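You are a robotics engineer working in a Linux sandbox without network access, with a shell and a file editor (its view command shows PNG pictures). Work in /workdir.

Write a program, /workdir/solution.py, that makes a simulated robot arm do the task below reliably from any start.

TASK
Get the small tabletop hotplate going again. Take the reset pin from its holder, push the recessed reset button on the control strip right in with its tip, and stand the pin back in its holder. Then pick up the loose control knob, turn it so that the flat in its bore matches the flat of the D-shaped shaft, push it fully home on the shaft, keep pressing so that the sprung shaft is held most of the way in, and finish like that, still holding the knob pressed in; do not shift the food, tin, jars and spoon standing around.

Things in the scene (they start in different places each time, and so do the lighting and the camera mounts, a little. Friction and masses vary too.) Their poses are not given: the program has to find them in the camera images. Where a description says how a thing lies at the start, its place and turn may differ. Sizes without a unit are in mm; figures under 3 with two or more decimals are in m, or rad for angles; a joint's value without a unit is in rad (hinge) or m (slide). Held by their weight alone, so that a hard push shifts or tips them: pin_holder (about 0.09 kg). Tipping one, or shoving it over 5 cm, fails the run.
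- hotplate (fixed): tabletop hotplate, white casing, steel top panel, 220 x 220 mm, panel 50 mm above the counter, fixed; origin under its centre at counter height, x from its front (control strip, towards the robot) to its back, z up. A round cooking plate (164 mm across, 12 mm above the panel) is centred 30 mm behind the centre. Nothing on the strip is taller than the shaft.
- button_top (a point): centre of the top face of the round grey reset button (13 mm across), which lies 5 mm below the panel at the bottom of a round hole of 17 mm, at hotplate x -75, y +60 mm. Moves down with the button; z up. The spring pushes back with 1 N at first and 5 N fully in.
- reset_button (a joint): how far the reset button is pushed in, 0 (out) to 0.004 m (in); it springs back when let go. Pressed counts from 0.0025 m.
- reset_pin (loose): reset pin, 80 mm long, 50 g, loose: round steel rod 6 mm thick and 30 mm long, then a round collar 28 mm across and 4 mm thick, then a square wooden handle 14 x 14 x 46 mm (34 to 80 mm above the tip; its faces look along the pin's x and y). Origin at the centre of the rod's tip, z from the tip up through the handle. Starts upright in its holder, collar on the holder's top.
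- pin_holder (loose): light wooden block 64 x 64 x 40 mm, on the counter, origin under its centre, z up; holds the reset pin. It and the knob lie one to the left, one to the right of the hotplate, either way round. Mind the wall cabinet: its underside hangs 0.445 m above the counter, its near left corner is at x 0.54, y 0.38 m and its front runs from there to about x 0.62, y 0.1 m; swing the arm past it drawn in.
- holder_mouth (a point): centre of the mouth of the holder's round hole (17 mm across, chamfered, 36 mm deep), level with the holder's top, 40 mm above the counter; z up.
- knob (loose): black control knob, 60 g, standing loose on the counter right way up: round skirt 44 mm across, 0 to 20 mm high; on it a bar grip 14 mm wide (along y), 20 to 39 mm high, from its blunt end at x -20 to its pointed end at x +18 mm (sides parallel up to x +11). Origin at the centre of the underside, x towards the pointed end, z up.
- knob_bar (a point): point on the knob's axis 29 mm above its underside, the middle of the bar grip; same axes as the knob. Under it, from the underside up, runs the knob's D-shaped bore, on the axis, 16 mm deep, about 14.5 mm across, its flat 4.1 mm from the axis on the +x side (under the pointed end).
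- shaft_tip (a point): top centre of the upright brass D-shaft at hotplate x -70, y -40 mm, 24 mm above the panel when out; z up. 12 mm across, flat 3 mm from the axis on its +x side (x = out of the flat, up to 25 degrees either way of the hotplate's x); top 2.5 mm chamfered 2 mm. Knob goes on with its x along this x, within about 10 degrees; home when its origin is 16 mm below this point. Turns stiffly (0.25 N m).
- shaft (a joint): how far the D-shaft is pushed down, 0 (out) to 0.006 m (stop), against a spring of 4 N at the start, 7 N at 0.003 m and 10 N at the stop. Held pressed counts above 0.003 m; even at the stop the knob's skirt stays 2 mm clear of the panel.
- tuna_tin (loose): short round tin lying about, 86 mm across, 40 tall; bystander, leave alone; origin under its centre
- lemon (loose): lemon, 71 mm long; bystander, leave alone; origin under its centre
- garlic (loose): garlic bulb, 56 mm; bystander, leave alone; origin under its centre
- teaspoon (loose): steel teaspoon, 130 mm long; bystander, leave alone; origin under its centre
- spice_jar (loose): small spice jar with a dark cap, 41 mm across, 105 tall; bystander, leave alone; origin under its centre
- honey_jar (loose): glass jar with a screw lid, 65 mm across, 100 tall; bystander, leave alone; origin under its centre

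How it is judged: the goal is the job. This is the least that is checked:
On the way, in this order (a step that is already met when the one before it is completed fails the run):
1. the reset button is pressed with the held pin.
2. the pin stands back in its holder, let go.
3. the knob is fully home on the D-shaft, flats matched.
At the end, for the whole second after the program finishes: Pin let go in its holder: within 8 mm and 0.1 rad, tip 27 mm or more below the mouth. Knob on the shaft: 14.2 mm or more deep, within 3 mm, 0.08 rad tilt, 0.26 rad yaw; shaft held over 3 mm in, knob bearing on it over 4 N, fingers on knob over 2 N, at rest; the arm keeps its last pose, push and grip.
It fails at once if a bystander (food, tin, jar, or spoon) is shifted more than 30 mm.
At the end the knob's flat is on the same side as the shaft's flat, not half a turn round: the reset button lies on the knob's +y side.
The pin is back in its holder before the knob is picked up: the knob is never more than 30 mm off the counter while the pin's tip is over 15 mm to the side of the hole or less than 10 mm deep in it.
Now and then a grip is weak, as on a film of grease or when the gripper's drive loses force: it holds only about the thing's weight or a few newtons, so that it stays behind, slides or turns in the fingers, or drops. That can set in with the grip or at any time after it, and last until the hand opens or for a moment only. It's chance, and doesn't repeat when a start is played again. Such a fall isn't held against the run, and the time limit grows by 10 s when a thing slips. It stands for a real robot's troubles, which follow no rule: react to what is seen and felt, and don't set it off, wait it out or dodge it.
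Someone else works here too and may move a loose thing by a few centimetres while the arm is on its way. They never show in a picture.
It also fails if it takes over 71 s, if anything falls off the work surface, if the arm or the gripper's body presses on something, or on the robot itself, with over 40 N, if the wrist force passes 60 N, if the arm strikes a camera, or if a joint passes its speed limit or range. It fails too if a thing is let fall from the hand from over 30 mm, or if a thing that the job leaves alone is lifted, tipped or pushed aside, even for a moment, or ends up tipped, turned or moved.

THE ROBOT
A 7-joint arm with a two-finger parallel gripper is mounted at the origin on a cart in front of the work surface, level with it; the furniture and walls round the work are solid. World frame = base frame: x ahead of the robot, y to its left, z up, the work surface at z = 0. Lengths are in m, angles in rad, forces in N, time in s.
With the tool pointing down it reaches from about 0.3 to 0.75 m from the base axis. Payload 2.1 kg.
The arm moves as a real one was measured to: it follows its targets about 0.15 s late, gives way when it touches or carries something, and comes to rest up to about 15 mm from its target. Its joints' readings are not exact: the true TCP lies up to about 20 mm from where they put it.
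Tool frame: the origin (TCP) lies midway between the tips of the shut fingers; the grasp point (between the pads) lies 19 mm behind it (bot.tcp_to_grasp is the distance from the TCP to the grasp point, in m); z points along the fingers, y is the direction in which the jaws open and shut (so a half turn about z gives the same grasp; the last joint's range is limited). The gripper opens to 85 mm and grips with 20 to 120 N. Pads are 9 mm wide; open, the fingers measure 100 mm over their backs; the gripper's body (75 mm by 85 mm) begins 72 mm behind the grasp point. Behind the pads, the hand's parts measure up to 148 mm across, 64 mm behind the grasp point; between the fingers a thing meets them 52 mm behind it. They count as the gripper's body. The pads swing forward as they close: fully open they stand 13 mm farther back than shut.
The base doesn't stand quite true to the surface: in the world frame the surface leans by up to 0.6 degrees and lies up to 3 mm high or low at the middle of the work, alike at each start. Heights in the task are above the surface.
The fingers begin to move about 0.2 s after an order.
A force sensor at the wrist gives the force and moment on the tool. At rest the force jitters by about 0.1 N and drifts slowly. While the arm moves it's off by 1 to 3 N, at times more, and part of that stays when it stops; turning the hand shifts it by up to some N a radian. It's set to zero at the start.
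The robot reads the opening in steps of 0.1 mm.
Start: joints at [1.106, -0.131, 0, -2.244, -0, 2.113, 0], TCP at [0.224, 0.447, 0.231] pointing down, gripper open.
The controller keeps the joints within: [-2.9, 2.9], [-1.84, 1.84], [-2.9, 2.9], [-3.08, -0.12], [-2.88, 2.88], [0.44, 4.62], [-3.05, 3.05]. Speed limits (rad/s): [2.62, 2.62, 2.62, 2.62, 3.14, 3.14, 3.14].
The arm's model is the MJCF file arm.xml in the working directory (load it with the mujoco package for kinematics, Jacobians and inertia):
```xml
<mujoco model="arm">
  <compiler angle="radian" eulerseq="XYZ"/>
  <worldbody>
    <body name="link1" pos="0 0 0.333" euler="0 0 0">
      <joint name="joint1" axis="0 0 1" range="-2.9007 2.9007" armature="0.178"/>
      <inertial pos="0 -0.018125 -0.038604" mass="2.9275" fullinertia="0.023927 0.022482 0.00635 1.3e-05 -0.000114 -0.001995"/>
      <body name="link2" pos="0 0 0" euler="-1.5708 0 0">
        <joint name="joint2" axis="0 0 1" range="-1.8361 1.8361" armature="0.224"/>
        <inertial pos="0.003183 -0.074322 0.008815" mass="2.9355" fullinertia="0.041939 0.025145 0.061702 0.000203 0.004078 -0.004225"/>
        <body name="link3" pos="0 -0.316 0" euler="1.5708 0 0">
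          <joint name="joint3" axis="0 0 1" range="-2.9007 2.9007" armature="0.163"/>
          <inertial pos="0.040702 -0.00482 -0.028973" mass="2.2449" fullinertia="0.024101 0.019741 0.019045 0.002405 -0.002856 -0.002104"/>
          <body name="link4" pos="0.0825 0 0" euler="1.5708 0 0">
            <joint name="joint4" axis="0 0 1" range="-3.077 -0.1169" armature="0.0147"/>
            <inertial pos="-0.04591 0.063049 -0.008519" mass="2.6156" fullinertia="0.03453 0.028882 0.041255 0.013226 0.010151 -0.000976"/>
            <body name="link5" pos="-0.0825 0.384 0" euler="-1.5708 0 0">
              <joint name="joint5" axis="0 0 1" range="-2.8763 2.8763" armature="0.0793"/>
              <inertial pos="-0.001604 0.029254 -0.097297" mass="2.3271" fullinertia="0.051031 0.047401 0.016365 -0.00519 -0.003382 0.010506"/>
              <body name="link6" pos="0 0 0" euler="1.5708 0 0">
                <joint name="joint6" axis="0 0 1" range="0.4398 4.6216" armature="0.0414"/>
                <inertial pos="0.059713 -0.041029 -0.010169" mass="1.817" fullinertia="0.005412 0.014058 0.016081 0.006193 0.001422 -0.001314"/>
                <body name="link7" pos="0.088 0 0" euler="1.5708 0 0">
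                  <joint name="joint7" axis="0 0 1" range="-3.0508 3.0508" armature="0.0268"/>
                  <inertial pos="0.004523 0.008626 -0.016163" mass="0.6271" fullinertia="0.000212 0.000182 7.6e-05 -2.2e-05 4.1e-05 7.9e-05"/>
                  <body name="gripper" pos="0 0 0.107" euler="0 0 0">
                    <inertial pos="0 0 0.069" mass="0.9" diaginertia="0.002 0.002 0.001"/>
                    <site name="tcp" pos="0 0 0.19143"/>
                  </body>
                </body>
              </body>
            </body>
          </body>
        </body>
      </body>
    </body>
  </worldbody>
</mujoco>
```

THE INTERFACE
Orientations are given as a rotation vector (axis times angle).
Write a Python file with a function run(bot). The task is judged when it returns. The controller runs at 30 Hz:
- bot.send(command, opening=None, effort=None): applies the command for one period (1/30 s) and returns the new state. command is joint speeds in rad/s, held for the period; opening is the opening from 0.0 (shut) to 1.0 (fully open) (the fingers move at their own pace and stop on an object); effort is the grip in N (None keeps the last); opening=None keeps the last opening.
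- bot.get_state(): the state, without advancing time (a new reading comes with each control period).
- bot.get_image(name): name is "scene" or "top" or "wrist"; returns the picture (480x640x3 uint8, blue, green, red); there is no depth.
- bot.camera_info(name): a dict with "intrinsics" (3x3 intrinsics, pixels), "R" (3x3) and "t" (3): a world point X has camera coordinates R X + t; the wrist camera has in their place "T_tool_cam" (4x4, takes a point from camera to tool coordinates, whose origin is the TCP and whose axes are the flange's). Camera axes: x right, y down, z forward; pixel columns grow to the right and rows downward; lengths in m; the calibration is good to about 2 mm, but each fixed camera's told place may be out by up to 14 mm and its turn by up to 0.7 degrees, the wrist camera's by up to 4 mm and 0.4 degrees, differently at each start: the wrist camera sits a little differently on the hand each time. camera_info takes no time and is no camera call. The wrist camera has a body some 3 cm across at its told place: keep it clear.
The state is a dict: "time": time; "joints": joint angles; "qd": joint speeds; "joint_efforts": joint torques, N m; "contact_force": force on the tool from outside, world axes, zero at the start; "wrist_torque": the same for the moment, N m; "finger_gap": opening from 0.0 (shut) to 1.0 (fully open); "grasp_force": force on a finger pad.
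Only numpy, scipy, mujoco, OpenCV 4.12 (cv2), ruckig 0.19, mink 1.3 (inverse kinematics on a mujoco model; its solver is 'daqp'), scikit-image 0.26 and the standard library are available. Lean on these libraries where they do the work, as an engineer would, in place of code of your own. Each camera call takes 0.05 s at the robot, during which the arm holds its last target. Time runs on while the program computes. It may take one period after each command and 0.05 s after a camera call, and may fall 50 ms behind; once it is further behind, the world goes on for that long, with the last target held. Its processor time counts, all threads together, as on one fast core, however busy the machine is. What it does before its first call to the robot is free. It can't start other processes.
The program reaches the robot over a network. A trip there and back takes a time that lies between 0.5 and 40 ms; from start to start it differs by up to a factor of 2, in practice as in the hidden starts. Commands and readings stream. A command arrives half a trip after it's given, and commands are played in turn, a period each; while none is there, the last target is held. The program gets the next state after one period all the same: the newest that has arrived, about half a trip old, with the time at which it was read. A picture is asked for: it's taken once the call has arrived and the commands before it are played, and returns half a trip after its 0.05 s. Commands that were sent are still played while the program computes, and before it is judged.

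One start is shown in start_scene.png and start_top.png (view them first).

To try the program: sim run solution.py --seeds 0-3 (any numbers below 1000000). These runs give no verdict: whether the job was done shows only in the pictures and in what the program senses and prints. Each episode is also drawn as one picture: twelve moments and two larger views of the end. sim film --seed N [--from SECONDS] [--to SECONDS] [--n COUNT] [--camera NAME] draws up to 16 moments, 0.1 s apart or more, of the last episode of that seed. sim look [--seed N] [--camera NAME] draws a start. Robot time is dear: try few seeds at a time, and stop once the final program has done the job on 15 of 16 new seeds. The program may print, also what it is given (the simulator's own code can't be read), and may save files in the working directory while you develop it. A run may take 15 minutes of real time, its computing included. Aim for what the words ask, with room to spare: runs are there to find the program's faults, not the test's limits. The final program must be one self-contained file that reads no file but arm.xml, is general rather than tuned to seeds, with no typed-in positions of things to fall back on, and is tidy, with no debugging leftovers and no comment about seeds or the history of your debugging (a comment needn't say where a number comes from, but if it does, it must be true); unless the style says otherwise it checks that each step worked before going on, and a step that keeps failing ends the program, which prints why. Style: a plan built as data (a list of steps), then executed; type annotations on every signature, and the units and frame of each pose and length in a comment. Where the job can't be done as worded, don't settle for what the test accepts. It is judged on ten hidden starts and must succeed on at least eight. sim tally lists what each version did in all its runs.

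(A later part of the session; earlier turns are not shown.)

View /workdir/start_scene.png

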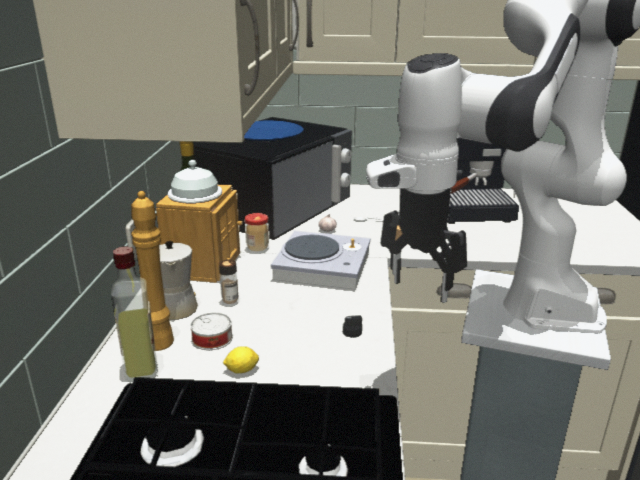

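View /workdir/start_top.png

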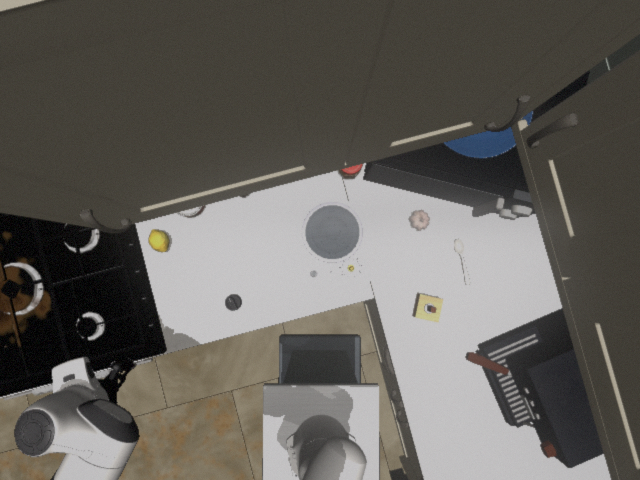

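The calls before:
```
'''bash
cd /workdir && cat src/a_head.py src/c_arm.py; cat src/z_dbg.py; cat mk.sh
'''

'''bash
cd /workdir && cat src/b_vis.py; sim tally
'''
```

```text
"""Reset the hotplate with the pin, stand the pin back, then fit the knob and hold it in.

Units: m, rad, N, s; image positions in pixels (column, row).
Frames: "world" is the base frame as the joint readings give it. Whatever the hand has to
meet is measured with the wrist camera close by, so the readings' error cancels out.
A pose is [x, y, z, yaw, pitch, roll]: an origin and intrinsic Z-Y-X angles, world frame
unless stated. The "hand" frame is the tool frame turned half a turn about its x, so that
the hand's z is up, and its angles are zero, when the fingers point straight down.
"""
from __future__ import annotations

from collections import deque
from contextlib import suppress
from dataclasses import dataclass
from functools import cached_property
from itertools import cycle
from typing import Any, Callable, Sequence

import cv2
import mink
import mujoco
import numpy as np
import ruckig
from scipy.ndimage import map_coordinates
from scipy.optimize import least_squares
from scipy.spatial.transform import Rotation
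from skimage.measure import label, regionprops

Array = np.ndarray
cv2.setNumThreads(1)


class StepFailed(Exception):
    """A step did not do its job; the message says why."""


class GripLost(StepFailed):
    """The thing is no longer in the fingers as it should be."""


# ---------------------------------------------------------------- geometry

def pose(xyz: Sequence[float], yaw: float = 0.0, pitch: float = 0.0, roll: float = 0.0) -> Array:
    """Pose from an origin (m) and angles (rad)."""
    return np.array([*xyz, yaw, pitch, roll], float)


def matrix(p: Array) -> Array:
    """4x4 transform of a pose."""
    T = np.eye(4)
    T[:3, :3] = Rotation.from_euler("ZYX", p[3:]).as_matrix()
    T[:3, 3] = p[:3]
    return T


def apply(T: Array, points: Array | Sequence[float]) -> Array:
    """Points (m) taken through a 4x4 transform."""
    return np.asarray(points) @ T[:3, :3].T + T[:3, 3]


def wrap(angle: float, period: float = 2 * np.pi) -> float:
    """The equivalent angle (rad) nearest to zero."""
    return (angle + period / 2) % period - period / 2


def circle(radius: float, count: int = 32) -> Array:
    """Points (m) on a circle about the origin."""
    a = np.linspace(0, 2 * np.pi, count, endpoint=False)
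    return radius * np.c_[np.cos(a), np.sin(a)]


def rectangle(x0: float, x1: float, y0: float, y1: float) -> Array:
    """Corners (m) of an axis-aligned rectangle."""
    return np.array([[x0, y0], [x1, y0], [x1, y1], [x0, y1]])


def prism(section: Array, *heights: float) -> Array:
    """Vertices (m) of a section repeated at the given heights."""
    return np.vstack([np.c_[section, np.full(len(section), z)] for z in heights])


def d_section(radius: float, flat: float) -> Array:
    """Circle (m) cut flat on its +x side."""
    a = np.arccos(flat / radius)
    a = np.linspace(a, 2 * np.pi - a, 16)
    return radius * np.c_[np.cos(a), np.sin(a)]


# Sizes in m, each in the thing's own frame as the task defines it.
PANEL_Z, PANEL_HALF = 0.050, 0.110
PLATE_CENTRE = np.array([0.030, 0.0, 0.062])
PLATE_RADIUS = 0.072     # of the cooking plate's dark part, inside its steel rim
BUTTON_TOP = np.array([-0.075, 0.060, 0.045])
BUTTON_TRAVEL = 0.004
SHAFT_TIP = np.array([-0.070, -0.040, 0.074])
SHAFT_TRAVEL = 0.006
BORE_DEPTH = 0.016
HOLDER_TOP = 0.040
COLLAR_UNDER, COLLAR_TOP, PIN_LENGTH = 0.030, 0.034, 0.080
HANDLE_FOOT = 0.0365    # where the handle's dark wood begins
SKIRT_TOP, BAR_TOP = 0.020, 0.039
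GRIP_WIDTH = 0.014      # of the pin's handle and of the knob's bar
FULL_OPENING = 0.0854

# Shapes as lists of convex parts, vertices in m. The holder's frame is at its mouth and
# the shaft's at its tip; the shaft stands in a flat brass bush.
HOLDER = [prism(rectangle(-0.032, 0.032, -0.032, 0.032), -HOLDER_TOP, 0.0)]
HANDLE = [prism(rectangle(-0.007, 0.007, -0.007, 0.007), HANDLE_FOOT, PIN_LENGTH)]
COLLAR = [prism(circle(0.014), COLLAR_UNDER, COLLAR_TOP)]
ROD = [prism(circle(0.003, 12), 0.0, COLLAR_UNDER)]
SKIRT = [prism(circle(0.0218, 16), 0.0, SKIRT_TOP)]
BAR = [prism(np.array([[-0.020, -0.007], [0.011, -0.007], [0.018, 0.0], [0.011, 0.007],
                       [-0.020, 0.007]]), SKIRT_TOP, BAR_TOP)]
SHAFT = [np.vstack([prism(d_section(0.006, 0.003), -0.024, -0.0025),
                    prism(d_section(0.004, 0.001), 0.0)]),
         prism(circle(0.009), -0.024, -0.023)]
PLATE = [prism(circle(PLATE_RADIUS, 48) + PLATE_CENTRE[:2], 0.055, PLATE_CENTRE[2])]
# A fallen pin rests on its collar and the end of its handle. LYING is its pose in a frame
# on the surface under the handle's middle, with x towards the tip.
LYING = pose((0.0574, 0.0, 0.0193), 0.0, -np.pi / 2 - 0.153)
LYING_PIN = [apply(matrix(LYING), part) for part in HANDLE + COLLAR + ROD]
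# The fully open pads, hand frame.
PADS = [prism(rectangle(-0.0045, 0.0045, s * FULL_OPENING / 2, s * (FULL_OPENING / 2 + 0.006)),
              0.013, 0.040) for s in (-1, 1)]


def hand_shape(gap: float) -> list[Array]:
    """Convex parts (hand frame, m) that cover what the hand hides at a gap (m) between the pads."""
    half, tip = gap / 2, 0.013 * (gap / FULL_OPENING) ** 2
    parts = [prism(rectangle(-0.002, 0.002, -0.08, 0.08), 0.083, 0.12)]
    for s in (-1, 1):
        parts.append(prism(rectangle(-0.0055, 0.0055, s * (half - 0.001), s * (half + 0.008)),
                           tip - 0.001, tip + 0.04))
        parts.append(np.vstack([
            prism(rectangle(-0.006, 0.006, s * (half + 0.002), s * (half + 0.015)), tip + 0.02),
            prism(rectangle(-0.006, 0.006, s * (half + 0.002), s * (half + 0.035)), tip + 0.045)]))
        parts.append(np.vstack([
            prism(rectangle(-0.002, 0.002, s * (half - 0.002), s * (half + 0.035)), tip + 0.048),
            prism(rectangle(-0.002, 0.002, s * 0.018, s * 0.075), 0.085)]))
    return parts


# ---------------------------------------------------------------- arm

PERIOD = 1 / 30
TOOL_TO_HAND = np.diag([1.0, -1.0, -1.0, 1.0])
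# The arm's own controller, as identified from its motion: springs and dampers on the
# joints (N m/rad, N m s/rad) and on the flange (N/m, N m/rad; N s/m, N m s/rad).
JOINT_SPRING = np.diag([40.0, 30, 50, 25, 35, 25, 10])
JOINT_DAMPER = np.diag([4.0, 6, 5, 5, 3, 2, 1])
FLANGE_SPRING = np.diag([750.0] * 3 + [15.0] * 3)
FLANGE_DAMPER = np.diag([37.0] * 3 + [2.0] * 3)
JOINT_FRICTION = np.array([1.0, 1.5, 0.85, 0.72, 0.92, 0.85, 0.38])  # N m
GRAVITY_TRIM = np.array([0.0, -1.1, 0.0, 0.25, 0.0, 0.13, 0.0])     # N m, left to carry at work
DELAY_PERIODS = 3
BUMP_FORCE = 20.0                                                   # N
COMMAND_LIMIT = 0.75 * np.array([2.62] * 4 + [3.14] * 3)            # rad/s


def bearing(xyz: Array) -> Rotation:
    """Turn about the base's axis that faces a world point (m)."""
    return Rotation.from_euler("z", np.arctan2(xyz[1], xyz[0]))


class Arm:
    """Servo that makes the soft, sticky arm follow poses of the hand (origin: the TCP)."""

    def __init__(self, bot: Any) -> None:
        self.bot = bot
        self.model = mujoco.MjModel.from_xml_path("arm.xml")
        self.data = mujoco.MjData(self.model)
        self.ik = mink.Configuration(self.model)
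        self.tcp_task = mink.FrameTask("tcp", "site", position_cost=1.0, orientation_cost=0.3)
        self.elbow_task = mink.PostureTask(self.model, cost=[0, 0, 0.02, 0, 0, 0, 0])
        self.elbow_task.set_target(np.zeros(7))
        self.state = bot.get_state()
        self.sent = self.state["joints"].copy()     # the arm's joint target, rad
        self.speed = np.zeros(7)                    # of the wanted joints, rad/s
        self.trim = GRAVITY_TRIM                    # integral term, N m
        self.ik.update(self.sent)
        self.wanted = deque([self.sent] * (DELAY_PERIODS + 1), maxlen=DELAY_PERIODS + 1)
        # Turn that the readings' error leaves out of the hand's orientation: a rotation
        # vector (rad) in a frame that follows the hand round the base.
        self.lean = np.zeros(3)
        self.goal = self.here()                     # the hand's wanted pose
        self.opening = FULL_OPENING                 # m
        self.effort = 60.0                          # N
        self.watch: Callable[[], None] | None = None    # called every period

    def hand(self) -> Array:
        """4x4 transform from the hand to the world, by the joint readings."""
        self.data.qpos[:] = self.state["joints"]
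        mujoco.mj_kinematics(self.model, self.data)
        T = np.eye(4)
        T[:3, 3] = self.data.site_xpos[0]
        T[:3, :3] = self.lean_at(T[:3, 3]) @ self.data.site_xmat[0].reshape(3, 3)
        return T @ TOOL_TO_HAND

    def lean_at(self, xyz: Array) -> Array:
        """Rotation matrix (world) from the hand's read to its true orientation at a place (m)."""
        return Rotation.from_rotvec(bearing(xyz).apply(self.lean)).as_matrix()

    def here(self) -> Array:
        """The hand's pose, by the joint readings."""
        T = self.hand()
        return pose(T[:3, 3], *Rotation.from_matrix(T[:3, :3]).as_euler("ZYX"))

    def gap(self) -> float:
        """Distance between the pads (m)."""
        return self.state["finger_gap"] * FULL_OPENING

    def solve(self, goal: Array) -> Array:
        """Joints (rad) for a hand pose close to the one last solved."""
        tool = matrix(goal) @ TOOL_TO_HAND
        tool[:3, :3] = self.lean_at(goal).T @ tool[:3, :3]
        self.tcp_task.set_target(mink.SE3.from_matrix(tool))
        for _ in range(2):
            velocity = mink.solve_ik(self.ik, [self.tcp_task, self.elbow_task], 1.0, "daqp", damping=1e-7)
            self.ik.integrate_inplace(velocity, 1.0)
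        return self.ik.q

    def send(self, command: Array) -> None:
        """Play joint speeds (rad/s) for one period."""
        self.sent = self.sent + command * PERIOD
        self.state = self.bot.send(command, opening=self.opening / FULL_OPENING, effort=self.effort)
        if self.watch:
            self.watch()

    def step(self, goal: Array, soft: Sequence[int] = ()) -> None:
        """Follow a pose for one period; along the `soft` world axes the arm gives way."""
        self.goal = goal.copy()
        q = self.solve(goal)
        speed = (q - self.wanted[-1]) / PERIOD
        acceleration = (speed - self.speed) / PERIOD * (not soft)
        self.speed = speed
        self.wanted.append(q)

        model, data = self.model, self.data
        data.qpos[:] = q
        mujoco.mj_fwdPosition(model, data)
        flange, tcp, inertial = np.zeros((6, 7)), np.zeros((6, 7)), np.zeros(7)
        mujoco.mj_jacBody(model, data, flange[:3], flange[3:], model.body("gripper").id)
        mujoco.mj_jacSite(model, data, tcp[:3], tcp[3:], 0)
        mujoco.mj_mulM(model, data, inertial, acceleration)
        error = self.wanted[0] - self.state["joints"]
        error -= np.linalg.pinv(tcp)[:, list(soft)] @ tcp[list(soft)] @ error
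        self.trim = np.clip(self.trim + 0.5 * PERIOD * JOINT_FRICTION * np.tanh(error / 0.002),
                            GRAVITY_TRIM - JOINT_FRICTION, GRAVITY_TRIM + JOINT_FRICTION)
        torque = (inertial + (JOINT_DAMPER + flange.T @ FLANGE_DAMPER @ flange) @ speed + self.trim
                  + 0.95 * JOINT_FRICTION * np.tanh((error + 0.3 * speed) / 0.001))
        target = q + 0.3 * error + np.linalg.solve(JOINT_SPRING + flange.T @ FLANGE_SPRING @ flange, torque)
        target = np.clip(target, model.jnt_range[:, 0] + 0.02, model.jnt_range[:, 1] - 0.02)
        self.send(np.clip((target - self.sent) / PERIOD, -COMMAND_LIMIT, COMMAND_LIMIT))

    def wait(self, seconds: float) -> None:
        """Keep following the present goal."""
        for _ in range(round(seconds / PERIOD)):
            self.step(self.goal)

    def move(self, *path: Array, settle: float | None = 0.002) -> None:
        """Move through poses in straight lines with rounded corners.

        settle: how near the last pose the hand must come to rest (m); None does not wait.
        """
        generator = ruckig.Ruckig(6, PERIOD)
        now, out = ruckig.InputParameter(6), ruckig.OutputParameter(6)
        force = self.state["contact_force"]
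        now.current_position = self.goal
        now.max_velocity = [0.4, 0.4, 0.25, 1.8, 1.0, 1.0]
        now.max_acceleration = [1.0, 1.0, 1.0, 4.0, 3.0, 3.0]
        now.max_jerk = [4.0, 4.0, 4.0, 25.0, 20.0, 20.0]
        now.synchronization = ruckig.Synchronization.Phase
        for i, waypoint in enumerate(path):
            facing = np.arctan2(waypoint[1], waypoint[0])
            now.target_position = pose(waypoint[:3], facing + wrap(waypoint[3] - facing), *waypoint[4:])
            while True:
                result = generator.update(now, out)
                out.pass_to_input(now)
                self.step(np.array(out.new_position))
                if np.linalg.norm(self.state["contact_force"] - force) > BUMP_FORCE:
                    self.relax()
                    raise StepFailed("the hand bumped into something")
                left = out.trajectory.duration - out.time
                if result != ruckig.Result.Working or (i < len(path) - 1 and left < 0.2):
                    break
        if settle is not None:
            self.settle(settle)

    def settle(self, tolerance: float) -> None:
        """Wait, for a second at most, until the hand rests near its goal (m)."""
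        self.wait(DELAY_PERIODS * PERIOD)
        for _ in range(round(1.0 / PERIOD)):
            before = self.state["joints"]
            self.step(self.goal)
            still = np.abs(self.state["joints"] - before).max() < 0.0005
            if still and np.linalg.norm(self.hand()[:3, 3] - self.goal[:3]) < tolerance:
                return

    def force(self) -> Array:
        """Wrist force (world, N), averaged over a tenth of a second."""
        readings = []
        for _ in range(3):
            self.step(self.goal)
            readings.append(self.state["contact_force"])
        return np.mean(readings, axis=0)

    def push(self, force: float, lowest: float, zero: Array, speed: float = 0.03,
             give_way: bool = False) -> bool:
        """Move down until the hand is borne up with a force (N); False if it reaches `lowest` first.

        lowest: TCP height (world, m). zero: the wrist force out of contact (world, N).
        speed: m/s. give_way: once in contact, let sideways forces guide the hand.
        """
        goal, soft, borne = self.goal.copy(), [2], 0
        while borne < 2:
            felt = self.state["contact_force"] - zero
            height = self.hand()[2, 3]
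            if height < lowest or goal[2] < height - 0.035:
                return False
            borne = borne + 1 if felt[2] > force else 0
            goal[2] -= PERIOD * speed * np.clip((force - felt[2]) / 4 + 0.25, 0, 1)
            if give_way and felt[2] > 2.0:
                soft = [0, 1, 2]
            if len(soft) == 3:
                sideways = felt[:2] - np.clip(felt[:2], -0.7, 0.7)
                goal[:2] += PERIOD * np.clip(0.003 * sideways, -0.012, 0.012)
            self.step(goal, soft)
        return True

    def hold(self, seconds: float) -> None:
        """Keep the joint targets as they are, and with them any push."""
        for _ in range(round(seconds / PERIOD)):
            self.send(np.zeros(7))

    def relax(self, rise: float = 0.0) -> None:
        """End a push: make the present place, raised by `rise` (m), the goal."""
        goal = pose(self.hand()[:3, 3] + [0, 0, rise], *self.goal[3:])
        self.wanted.extend([self.solve(goal)] * len(self.wanted))
        self.speed = np.zeros(7)
        self.step(goal)

    def fingers(self, opening: float) -> float:
        """Open or shut to a gap (m) and wait until the fingers stop; return the gap (m)."""
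        if opening != self.opening:
            self.opening = opening
            self.wait(0.27)
        while True:
            before = self.gap()
            self.wait(2 * PERIOD)
            if abs(self.gap() - before) < 0.0003:
                return self.gap()


import pickle, traceback, sys
np.set_printoptions(precision=1,suppress=True,linewidth=200)
LOG=[]; FITS=[]; SHOTS=[]; JOB=[]
_send=Arm.send
def send_(self,c):
    w=self.watch; self.watch=None; _send(self,c); self.watch=w
    LOG.append((self.goal,self.hand(),self.state,self.opening))
    if w: w()
Arm.send=send_
def wrapfit(fn):
    def f(targets,*a,**k):
        r=fn(targets,*a,**k); who=sys._getframe(1).f_code.co_name
        if who not in('fit_turned','<listcomp>'): FITS.append((who,JOB[0].arm.state['time'],[(t.view.image,t.view.K,t.view.camera,t.view.hiding,t.shape) for t in targets],r[0].copy(),r[1]))
        return r
    return f
fit=wrapfit(fit)
_init=Job.__init__
def init_(self,bot): _init(self,bot); JOB.append(self)
Job.__init__=init_
for nm in ('look','look_from_top'):
    def mk(o):
        def l(self):
            v=o(self); SHOTS.append((self.arm.state['time'],v.image,v.K,v.camera,v.hiding,self.arm.hand(),self.arm.gap())); return v
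        return l
    setattr(Job,nm,mk(getattr(Job,nm)))
_run=run
def run(bot):
    try: _run(bot)
    except Exception: traceback.print_exc(file=sys.stdout,limit=-2)
    j=JOB[0]; tag='%05d'%(abs(bot.camera_info('top')['t'][0])*1e7%1e5)
    print('tag',tag,'lean',j.arm.lean*1000,'hotplate',j.hotplate[:4]*1000,'shaft %.0f knob'%np.degrees(j.shaft_yaw),j.knob[:3]*1000,'%.0f'%np.degrees(j.knob[3]),'holder',j.holder[:3]*1000)
    print('support',' '.join('%s %.2f'%(n[4:],min(f[4] for f in FITS if f[0]==n)) for n in sorted({f[0] for f in FITS})))
    pickle.dump((LOG,FITS,SHOTS),open(f'd/r{tag}.pk','wb'))
cat src/a_head.py src/b_vis.py src/c_arm.py src/d_job.py > solution.py; cat solution.py src/z_dbg.py > dbg.py
```

```text

# ---------------------------------------------------------------- vision

@dataclass
class View:
    """A picture and the camera that took it."""
    image: Array        # blue, green, red
    K: Array            # intrinsics, pixels
    camera: Array       # 4x4, camera to world, m
    hiding: Sequence[Array] = ()    # convex parts (world, m) that block the view

    def project(self, points: Array) -> Array:
        """Pixels of world points (m)."""
        p = (points - self.camera[:3, 3]) @ self.camera[:3, :3] @ self.K.T
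        return p[..., :2] / p[..., 2:]

    @cached_property
    def clear(self) -> Array:
        """1 where the picture shows the scene, 0 at its border and where it is blocked."""
        mask = np.zeros(self.image.shape[:2], np.uint8)
        mask[4:-4, 4:-4] = 1
        for part in self.hiding:
            cv2.fillConvexPoly(mask, cv2.convexHull(self.project(part).astype(np.int32)), 0)
        return mask

    @cached_property
    def colour(self) -> Array:
        """The picture as floats, lightly smoothed."""
        return cv2.GaussianBlur(self.image.astype(np.float32), (3, 3), 0.6)

    @cached_property
    def light(self) -> Array:
        """The picture with its gamma undone."""
        return cv2.LUT(self.image, (255 * np.linspace(0, 1, 256) ** 2.2).astype(np.float32))

    @cached_property
    def dark(self) -> Array:
        """Cue for dark things: minus the logarithm of the brightness."""
        return -np.log(cv2.cvtColor(self.colour, cv2.COLOR_BGR2GRAY) + 10)

    @cached_property
    def warm(self) -> Array:
        """Cue for wood and brass that shadows hardly change: red over blue."""
        blue, _, red = cv2.split(self.colour)
        return np.log((red + 12) / (blue + 12))

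    @cached_property
    def brown(self) -> Array:
        """Cue for the pin's handle on any background."""
        return self.dark + self.warm


def sample(image: Array, pixels: Array) -> Array:
    """Interpolated values of a one-channel image."""
    return map_coordinates(image, [pixels[..., 1], pixels[..., 0]], order=1, mode="nearest")


def spot(view: View, cue: str, radii: tuple[float, float, float], centre: Array,
         span: float) -> tuple[Array, float]:
    """Find a ring that stands out in a cue, in a level square about a world point.

    radii (m): inside and outside of the ring, and outside of its surround. span (m): half
    the square's side. Returns the ring's centre (world, m) and the match's correlation.
    """
    cell = max(radii[1] / 25, span / 150)
    k = int(radii[2] / cell)
    n = int(span / cell) + k
    grid = np.moveaxis(np.mgrid[-n:n + 1, -n:n + 1, 0:1][..., 0], 0, -1) * cell + centre
    pixels = view.project(grid).astype(np.float32)
    patch = cv2.remap(getattr(view, cue), pixels, None, cv2.INTER_LINEAR)
    patch[cv2.remap(view.clear, pixels, None, cv2.INTER_NEAREST) == 0] = np.median(patch)
    r = np.hypot(*np.mgrid[-k:k + 1, -k:k + 1]) * cell
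    ring = ((r >= radii[0]) & (r < radii[1])).astype(np.float32)
    _, score, _, (col, row) = cv2.minMaxLoc(cv2.matchTemplate(patch, ring, cv2.TM_CCOEFF_NORMED))
    return grid[row + k, col + k], score


def outline(view: View, shape: list[Array], T: Array) -> tuple[Array, Array]:
    """Points (shape frame, m) along a shape's silhouette, and their outward image normals."""
    hulls = []
    for part in shape:
        pixels = view.project(apply(T, part)).astype(np.float32)
        order = cv2.convexHull(pixels, returnPoints=False).ravel()
        side = np.roll(pixels[order], -1, axis=0) - pixels[order]
        length = np.linalg.norm(side, axis=1) + 1e-9
        hulls.append((part[order], pixels[order], length, side[:, ::-1] * [1, -1] / length[:, None]))
    points, normals = [], []
    for i, (vertices, _, length, normal) in enumerate(hulls):
        knots = np.r_[0, np.cumsum(length)]
        along = np.arange(0, knots[-1], max(1.0, knots[-1] / 160))
        p = np.column_stack([np.interp(along, knots, np.r_[v, v[0]]) for v in vertices.T])
        pixels = view.project(apply(T, p))
        free = np.ones(len(p), bool)
        for _, corners, _, other in hulls[:i] + hulls[i + 1:]:
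            free &= (pixels @ other.T - (corners * other).sum(1)).max(1) > 0.5
        points.append(p[free])
        normals.append(normal[np.searchsorted(knots, along, "right") - 1][free])
    return np.vstack(points), np.vstack(normals)


def find_edges(view: View, cue: str, pixels: Array, normals: Array,
               reach: float) -> tuple[Array, Array]:
    """Search along normals for where a cue drops; return the edge pixels and the drops."""
    step, half = 0.5, 4
    offsets = np.arange(-reach - half * step, reach + half * step + 0.01, step)
    lines = pixels[:, None] + offsets[:, None] * normals[:, None]
    profile = sample(getattr(view, cue), lines)
    drop = profile[:, :-2 * half] - profile[:, 2 * half:]
    best = drop.argmax(1)
    rows = np.arange(len(pixels))
    # The cues are not linear in the light, so the edge is placed by how the colours mix.
    across = lines[rows[:, None], best[:, None] + np.arange(2 * half + 1)].astype(np.float32)
    colours = cv2.remap(view.light, across, None, cv2.INTER_LINEAR)
    colours = colours - colours[:, -1:]
    share = (colours * colours[:, :1]).sum(2) / ((colours[:, :1] ** 2).sum(2) + 1e-3)
    offset = offsets[best] + step * (share.clip(0, 1).sum(1) - 0.5)
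    return pixels + offset[:, None] * normals, drop[rows, best]


@dataclass
class Target:
    """One shape in one picture, as evidence for a pose."""
    view: View
    shape: list[Array]
    cue: str
    # Which outline points to use, from their places (shape frame, m).
    keep: Callable[[Array], Array | bool] = lambda points: True

    def visible(self, T: Array) -> tuple[Array, Array, Array]:
        """Usable outline at a 4x4 placement: points (shape frame, m), pixels, image normals."""
        points, normals = outline(self.view, self.shape, T)
        pixels = self.view.project(apply(T, points))
        use = (sample(self.view.clear, pixels) > 0) & self.keep(points)
        return points[use], pixels[use], normals[use]


def fit(targets: list[Target], guess: Array, spread: Sequence[float],
        reaches: Sequence[float] = (5, 3, 2)) -> tuple[Array, float]:
    """Pose at which the shapes' outlines lie on edges, and the share of outline that does.

    spread: how far each pose entry may be from the guess (m, rad); zero fixes the entry.
    reaches: the edge search's range in each round (pixels).
    """
    spread = np.asarray(spread, float)
    free = spread > 0
    current, support = guess.copy(), 0.0
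    for reach in reaches:
        T, matches, total = matrix(current), [], 0
        for t in targets:
            points, pixels, normals = t.visible(T)
            if len(points):
                edges, drop = find_edges(t.view, t.cue, pixels, normals, reach)
                clear = drop > max(0.12, 0.3 * np.percentile(drop, 75))
                matches.append((t.view, points[clear], normals[clear], edges[clear]))
                total += len(points)
        if sum(len(m[1]) for m in matches) < 8:
            return current, 0.0

        def residuals(x: Array) -> Array:
            p = guess.copy()
            p[free] += x * spread[free]
            M = matrix(p)
            misses = [((v.project(apply(M, pts)) - e) * n).sum(1) for v, pts, n, e in matches]
            return np.concatenate([*misses, x])

        result = least_squares(residuals, (current - guess)[free] / spread[free], loss="cauchy",
                               f_scale=reach / 4, max_nfev=8)
        current[free] = guess[free] + result.x * spread[free]
        support = np.sum(np.abs(result.fun[:-free.sum()]) < 0.8) / total
    return current, support


def search(target: Target, guess: Array, yaws: Array, reach: int = 12) -> Array:
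    """Start for a fit: the guess turned by one of the yaws (rad) and shifted level by up to
    `reach` pixels, so that the outline crosses the most falling cue."""
    view = target.view
    smooth = cv2.GaussianBlur(getattr(view, target.cue), (0, 0), 1.0)
    slope = np.dstack([cv2.Sobel(smooth, -1, *d, scale=1 / 8) for d in ((1, 0), (0, 1))])
    shifts = np.mgrid[-reach:reach + 1, -reach:reach + 1].reshape(2, -1).T
    best = (-np.inf, 0.0, shifts[0])
    for yaw in yaws:
        _, pixels, normals = target.visible(matrix(guess + pose((0, 0, 0), yaw)))
        if len(pixels):
            at = (pixels[::2, None] + shifts).astype(np.float32)
            fall = -(cv2.remap(slope, at, None, cv2.INTER_LINEAR) * normals[::2, None]).sum(2)
            score = np.tanh(fall / 0.15).mean(0)
            if score.max() > best[0]:
                best = (score.max(), yaw, shifts[score.argmax()])
    middle = apply(matrix(guess), np.vstack(target.shape).mean(0))
    per_metre = (view.project(middle + 0.001 * np.eye(3)[:2]) - view.project(middle)).T / 0.001
    return guess + pose((*np.linalg.solve(per_metre, best[2]), 0), best[1])


def edge_strength(target: Target, p: Array) -> float:
    """How much more the picture changes, either way, across a shape's outline than along it."""
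    _, pixels, normals = target.visible(matrix(p))
    across, along = (sum(np.abs(sample(cue, pixels + 1.5 * way) - sample(cue, pixels - 1.5 * way))
                         for cue in (target.view.dark, target.view.warm))
                     for way in (normals, normals[:, ::-1] * [1, -1]))
    return np.clip(across - along, -0.15, 0.15).sum()


def brown_blobs(view: View) -> list[Array]:
    """Points (world, m) in line with the dark brown blobs, those most like a lying handle first."""
    brown = (view.dark - np.median(view.dark)).clip(0, 1) * (view.warm - np.median(view.warm)).clip(0, 0.4)
    metres_per_pixel = view.camera[2, 3] / view.K[0, 0]
    blobs = []
    for region in regionprops(label((brown > 0.08) & (view.clear > 0))):
        size = np.array([region.axis_major_length, region.axis_minor_length]) * metres_per_pixel
        mismatch = np.abs(np.log((size + 1e-4) / [0.055, 0.020])).sum()
        if mismatch < 1.2:
            ray = np.linalg.solve(view.K, [*region.centroid[::-1], 1.0])
            blobs.append((mismatch, apply(view.camera, 0.3 * ray)))
    return [point for _, point in sorted(blobs, key=lambda blob: blob[0])]


def pointer_yaw(view: View, knob: Array) -> tuple[float, float]:
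    """Yaw (world, rad) of the white line at the bar's pointed end, and its contrast."""
    yaws = np.radians(np.arange(-180, 180, 2))
    along = np.c_[np.cos(yaws), np.sin(yaws), 0 * yaws][:, None]
    across = np.c_[-np.sin(yaws), np.cos(yaws), 0 * yaws][:, None]
    line = knob[:3] + [0, 0, BAR_TOP] + along * np.linspace(0.008, 0.014, 7)[:, None]
    left, middle, right = (sample(view.dark, view.project(line + across * side))
                           for side in (-0.0025, 0, 0.0025))
    contrast = (np.minimum(left, right) - middle).mean(1)
    return yaws[contrast.argmax()], contrast.max()

version 1, p0.py: 1 runs, on seeds 1; peak wrist force 0 N, highest fall 0 mm, largest shift of a thing to be left alone 0 mm
version 2, p1.py: 2 runs, on seeds 1,5; peak wrist force 2 N, highest fall 0 mm, largest shift of a thing to be left alone 0 mm
version 3, p2.py: 2 runs, on seeds 11,22; peak wrist force 2 N, highest fall 0 mm, largest shift of a thing to be left alone 0 mm
version 4, dbg.py: 1 runs, on seeds 1; peak wrist force 8 N, highest fall 0 mm, largest shift of a thing to be left alone 0 mm
version 5, dbg.py: 6 runs, on seeds 1-6; peak wrist force 15 N, highest fall 0 mm, largest shift of a thing to be left alone 0 mm
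version 6, p3.py: 1 runs, on seeds 1; peak wrist force 14 N, highest fall 0 mm, largest shift of a thing to be left alone 0 mm
version 7, dbg.py: 8 runs, on seeds 2-4,11,15,20,22,25; peak wrist force 18 N, highest fall 0 mm, largest shift of a thing to be left alone 0 mm
version 8, drop.py: 3 runs, on seeds 1-2,5; peak wrist force 17 N, highest fall 139 mm, largest shift of a thing to be left alone 0 mm
version 9, drop.py: 3 runs, on seeds 1-2,5; peak wrist force 156 N, highest fall 27 mm, largest shift of a thing to be left alone 0 mm
version 10, drop.py: 3 runs, on seeds 1-2,5; peak wrist force 49 N, highest fall 46 mm, largest shift of a thing to be left alone 0 mm
version 11, drop.py: 2 runs, on seeds 1,5; peak wrist force 22 N, highest fall 54 mm, largest shift of a thing to be left alone 0 mm
version 12, drop.py: 4 runs, on seeds 2-4,6; peak wrist force 15 N, highest fall 57 mm, largest shift of a thing to be left alone 0 mm
The program as it stands hasn't run.
```

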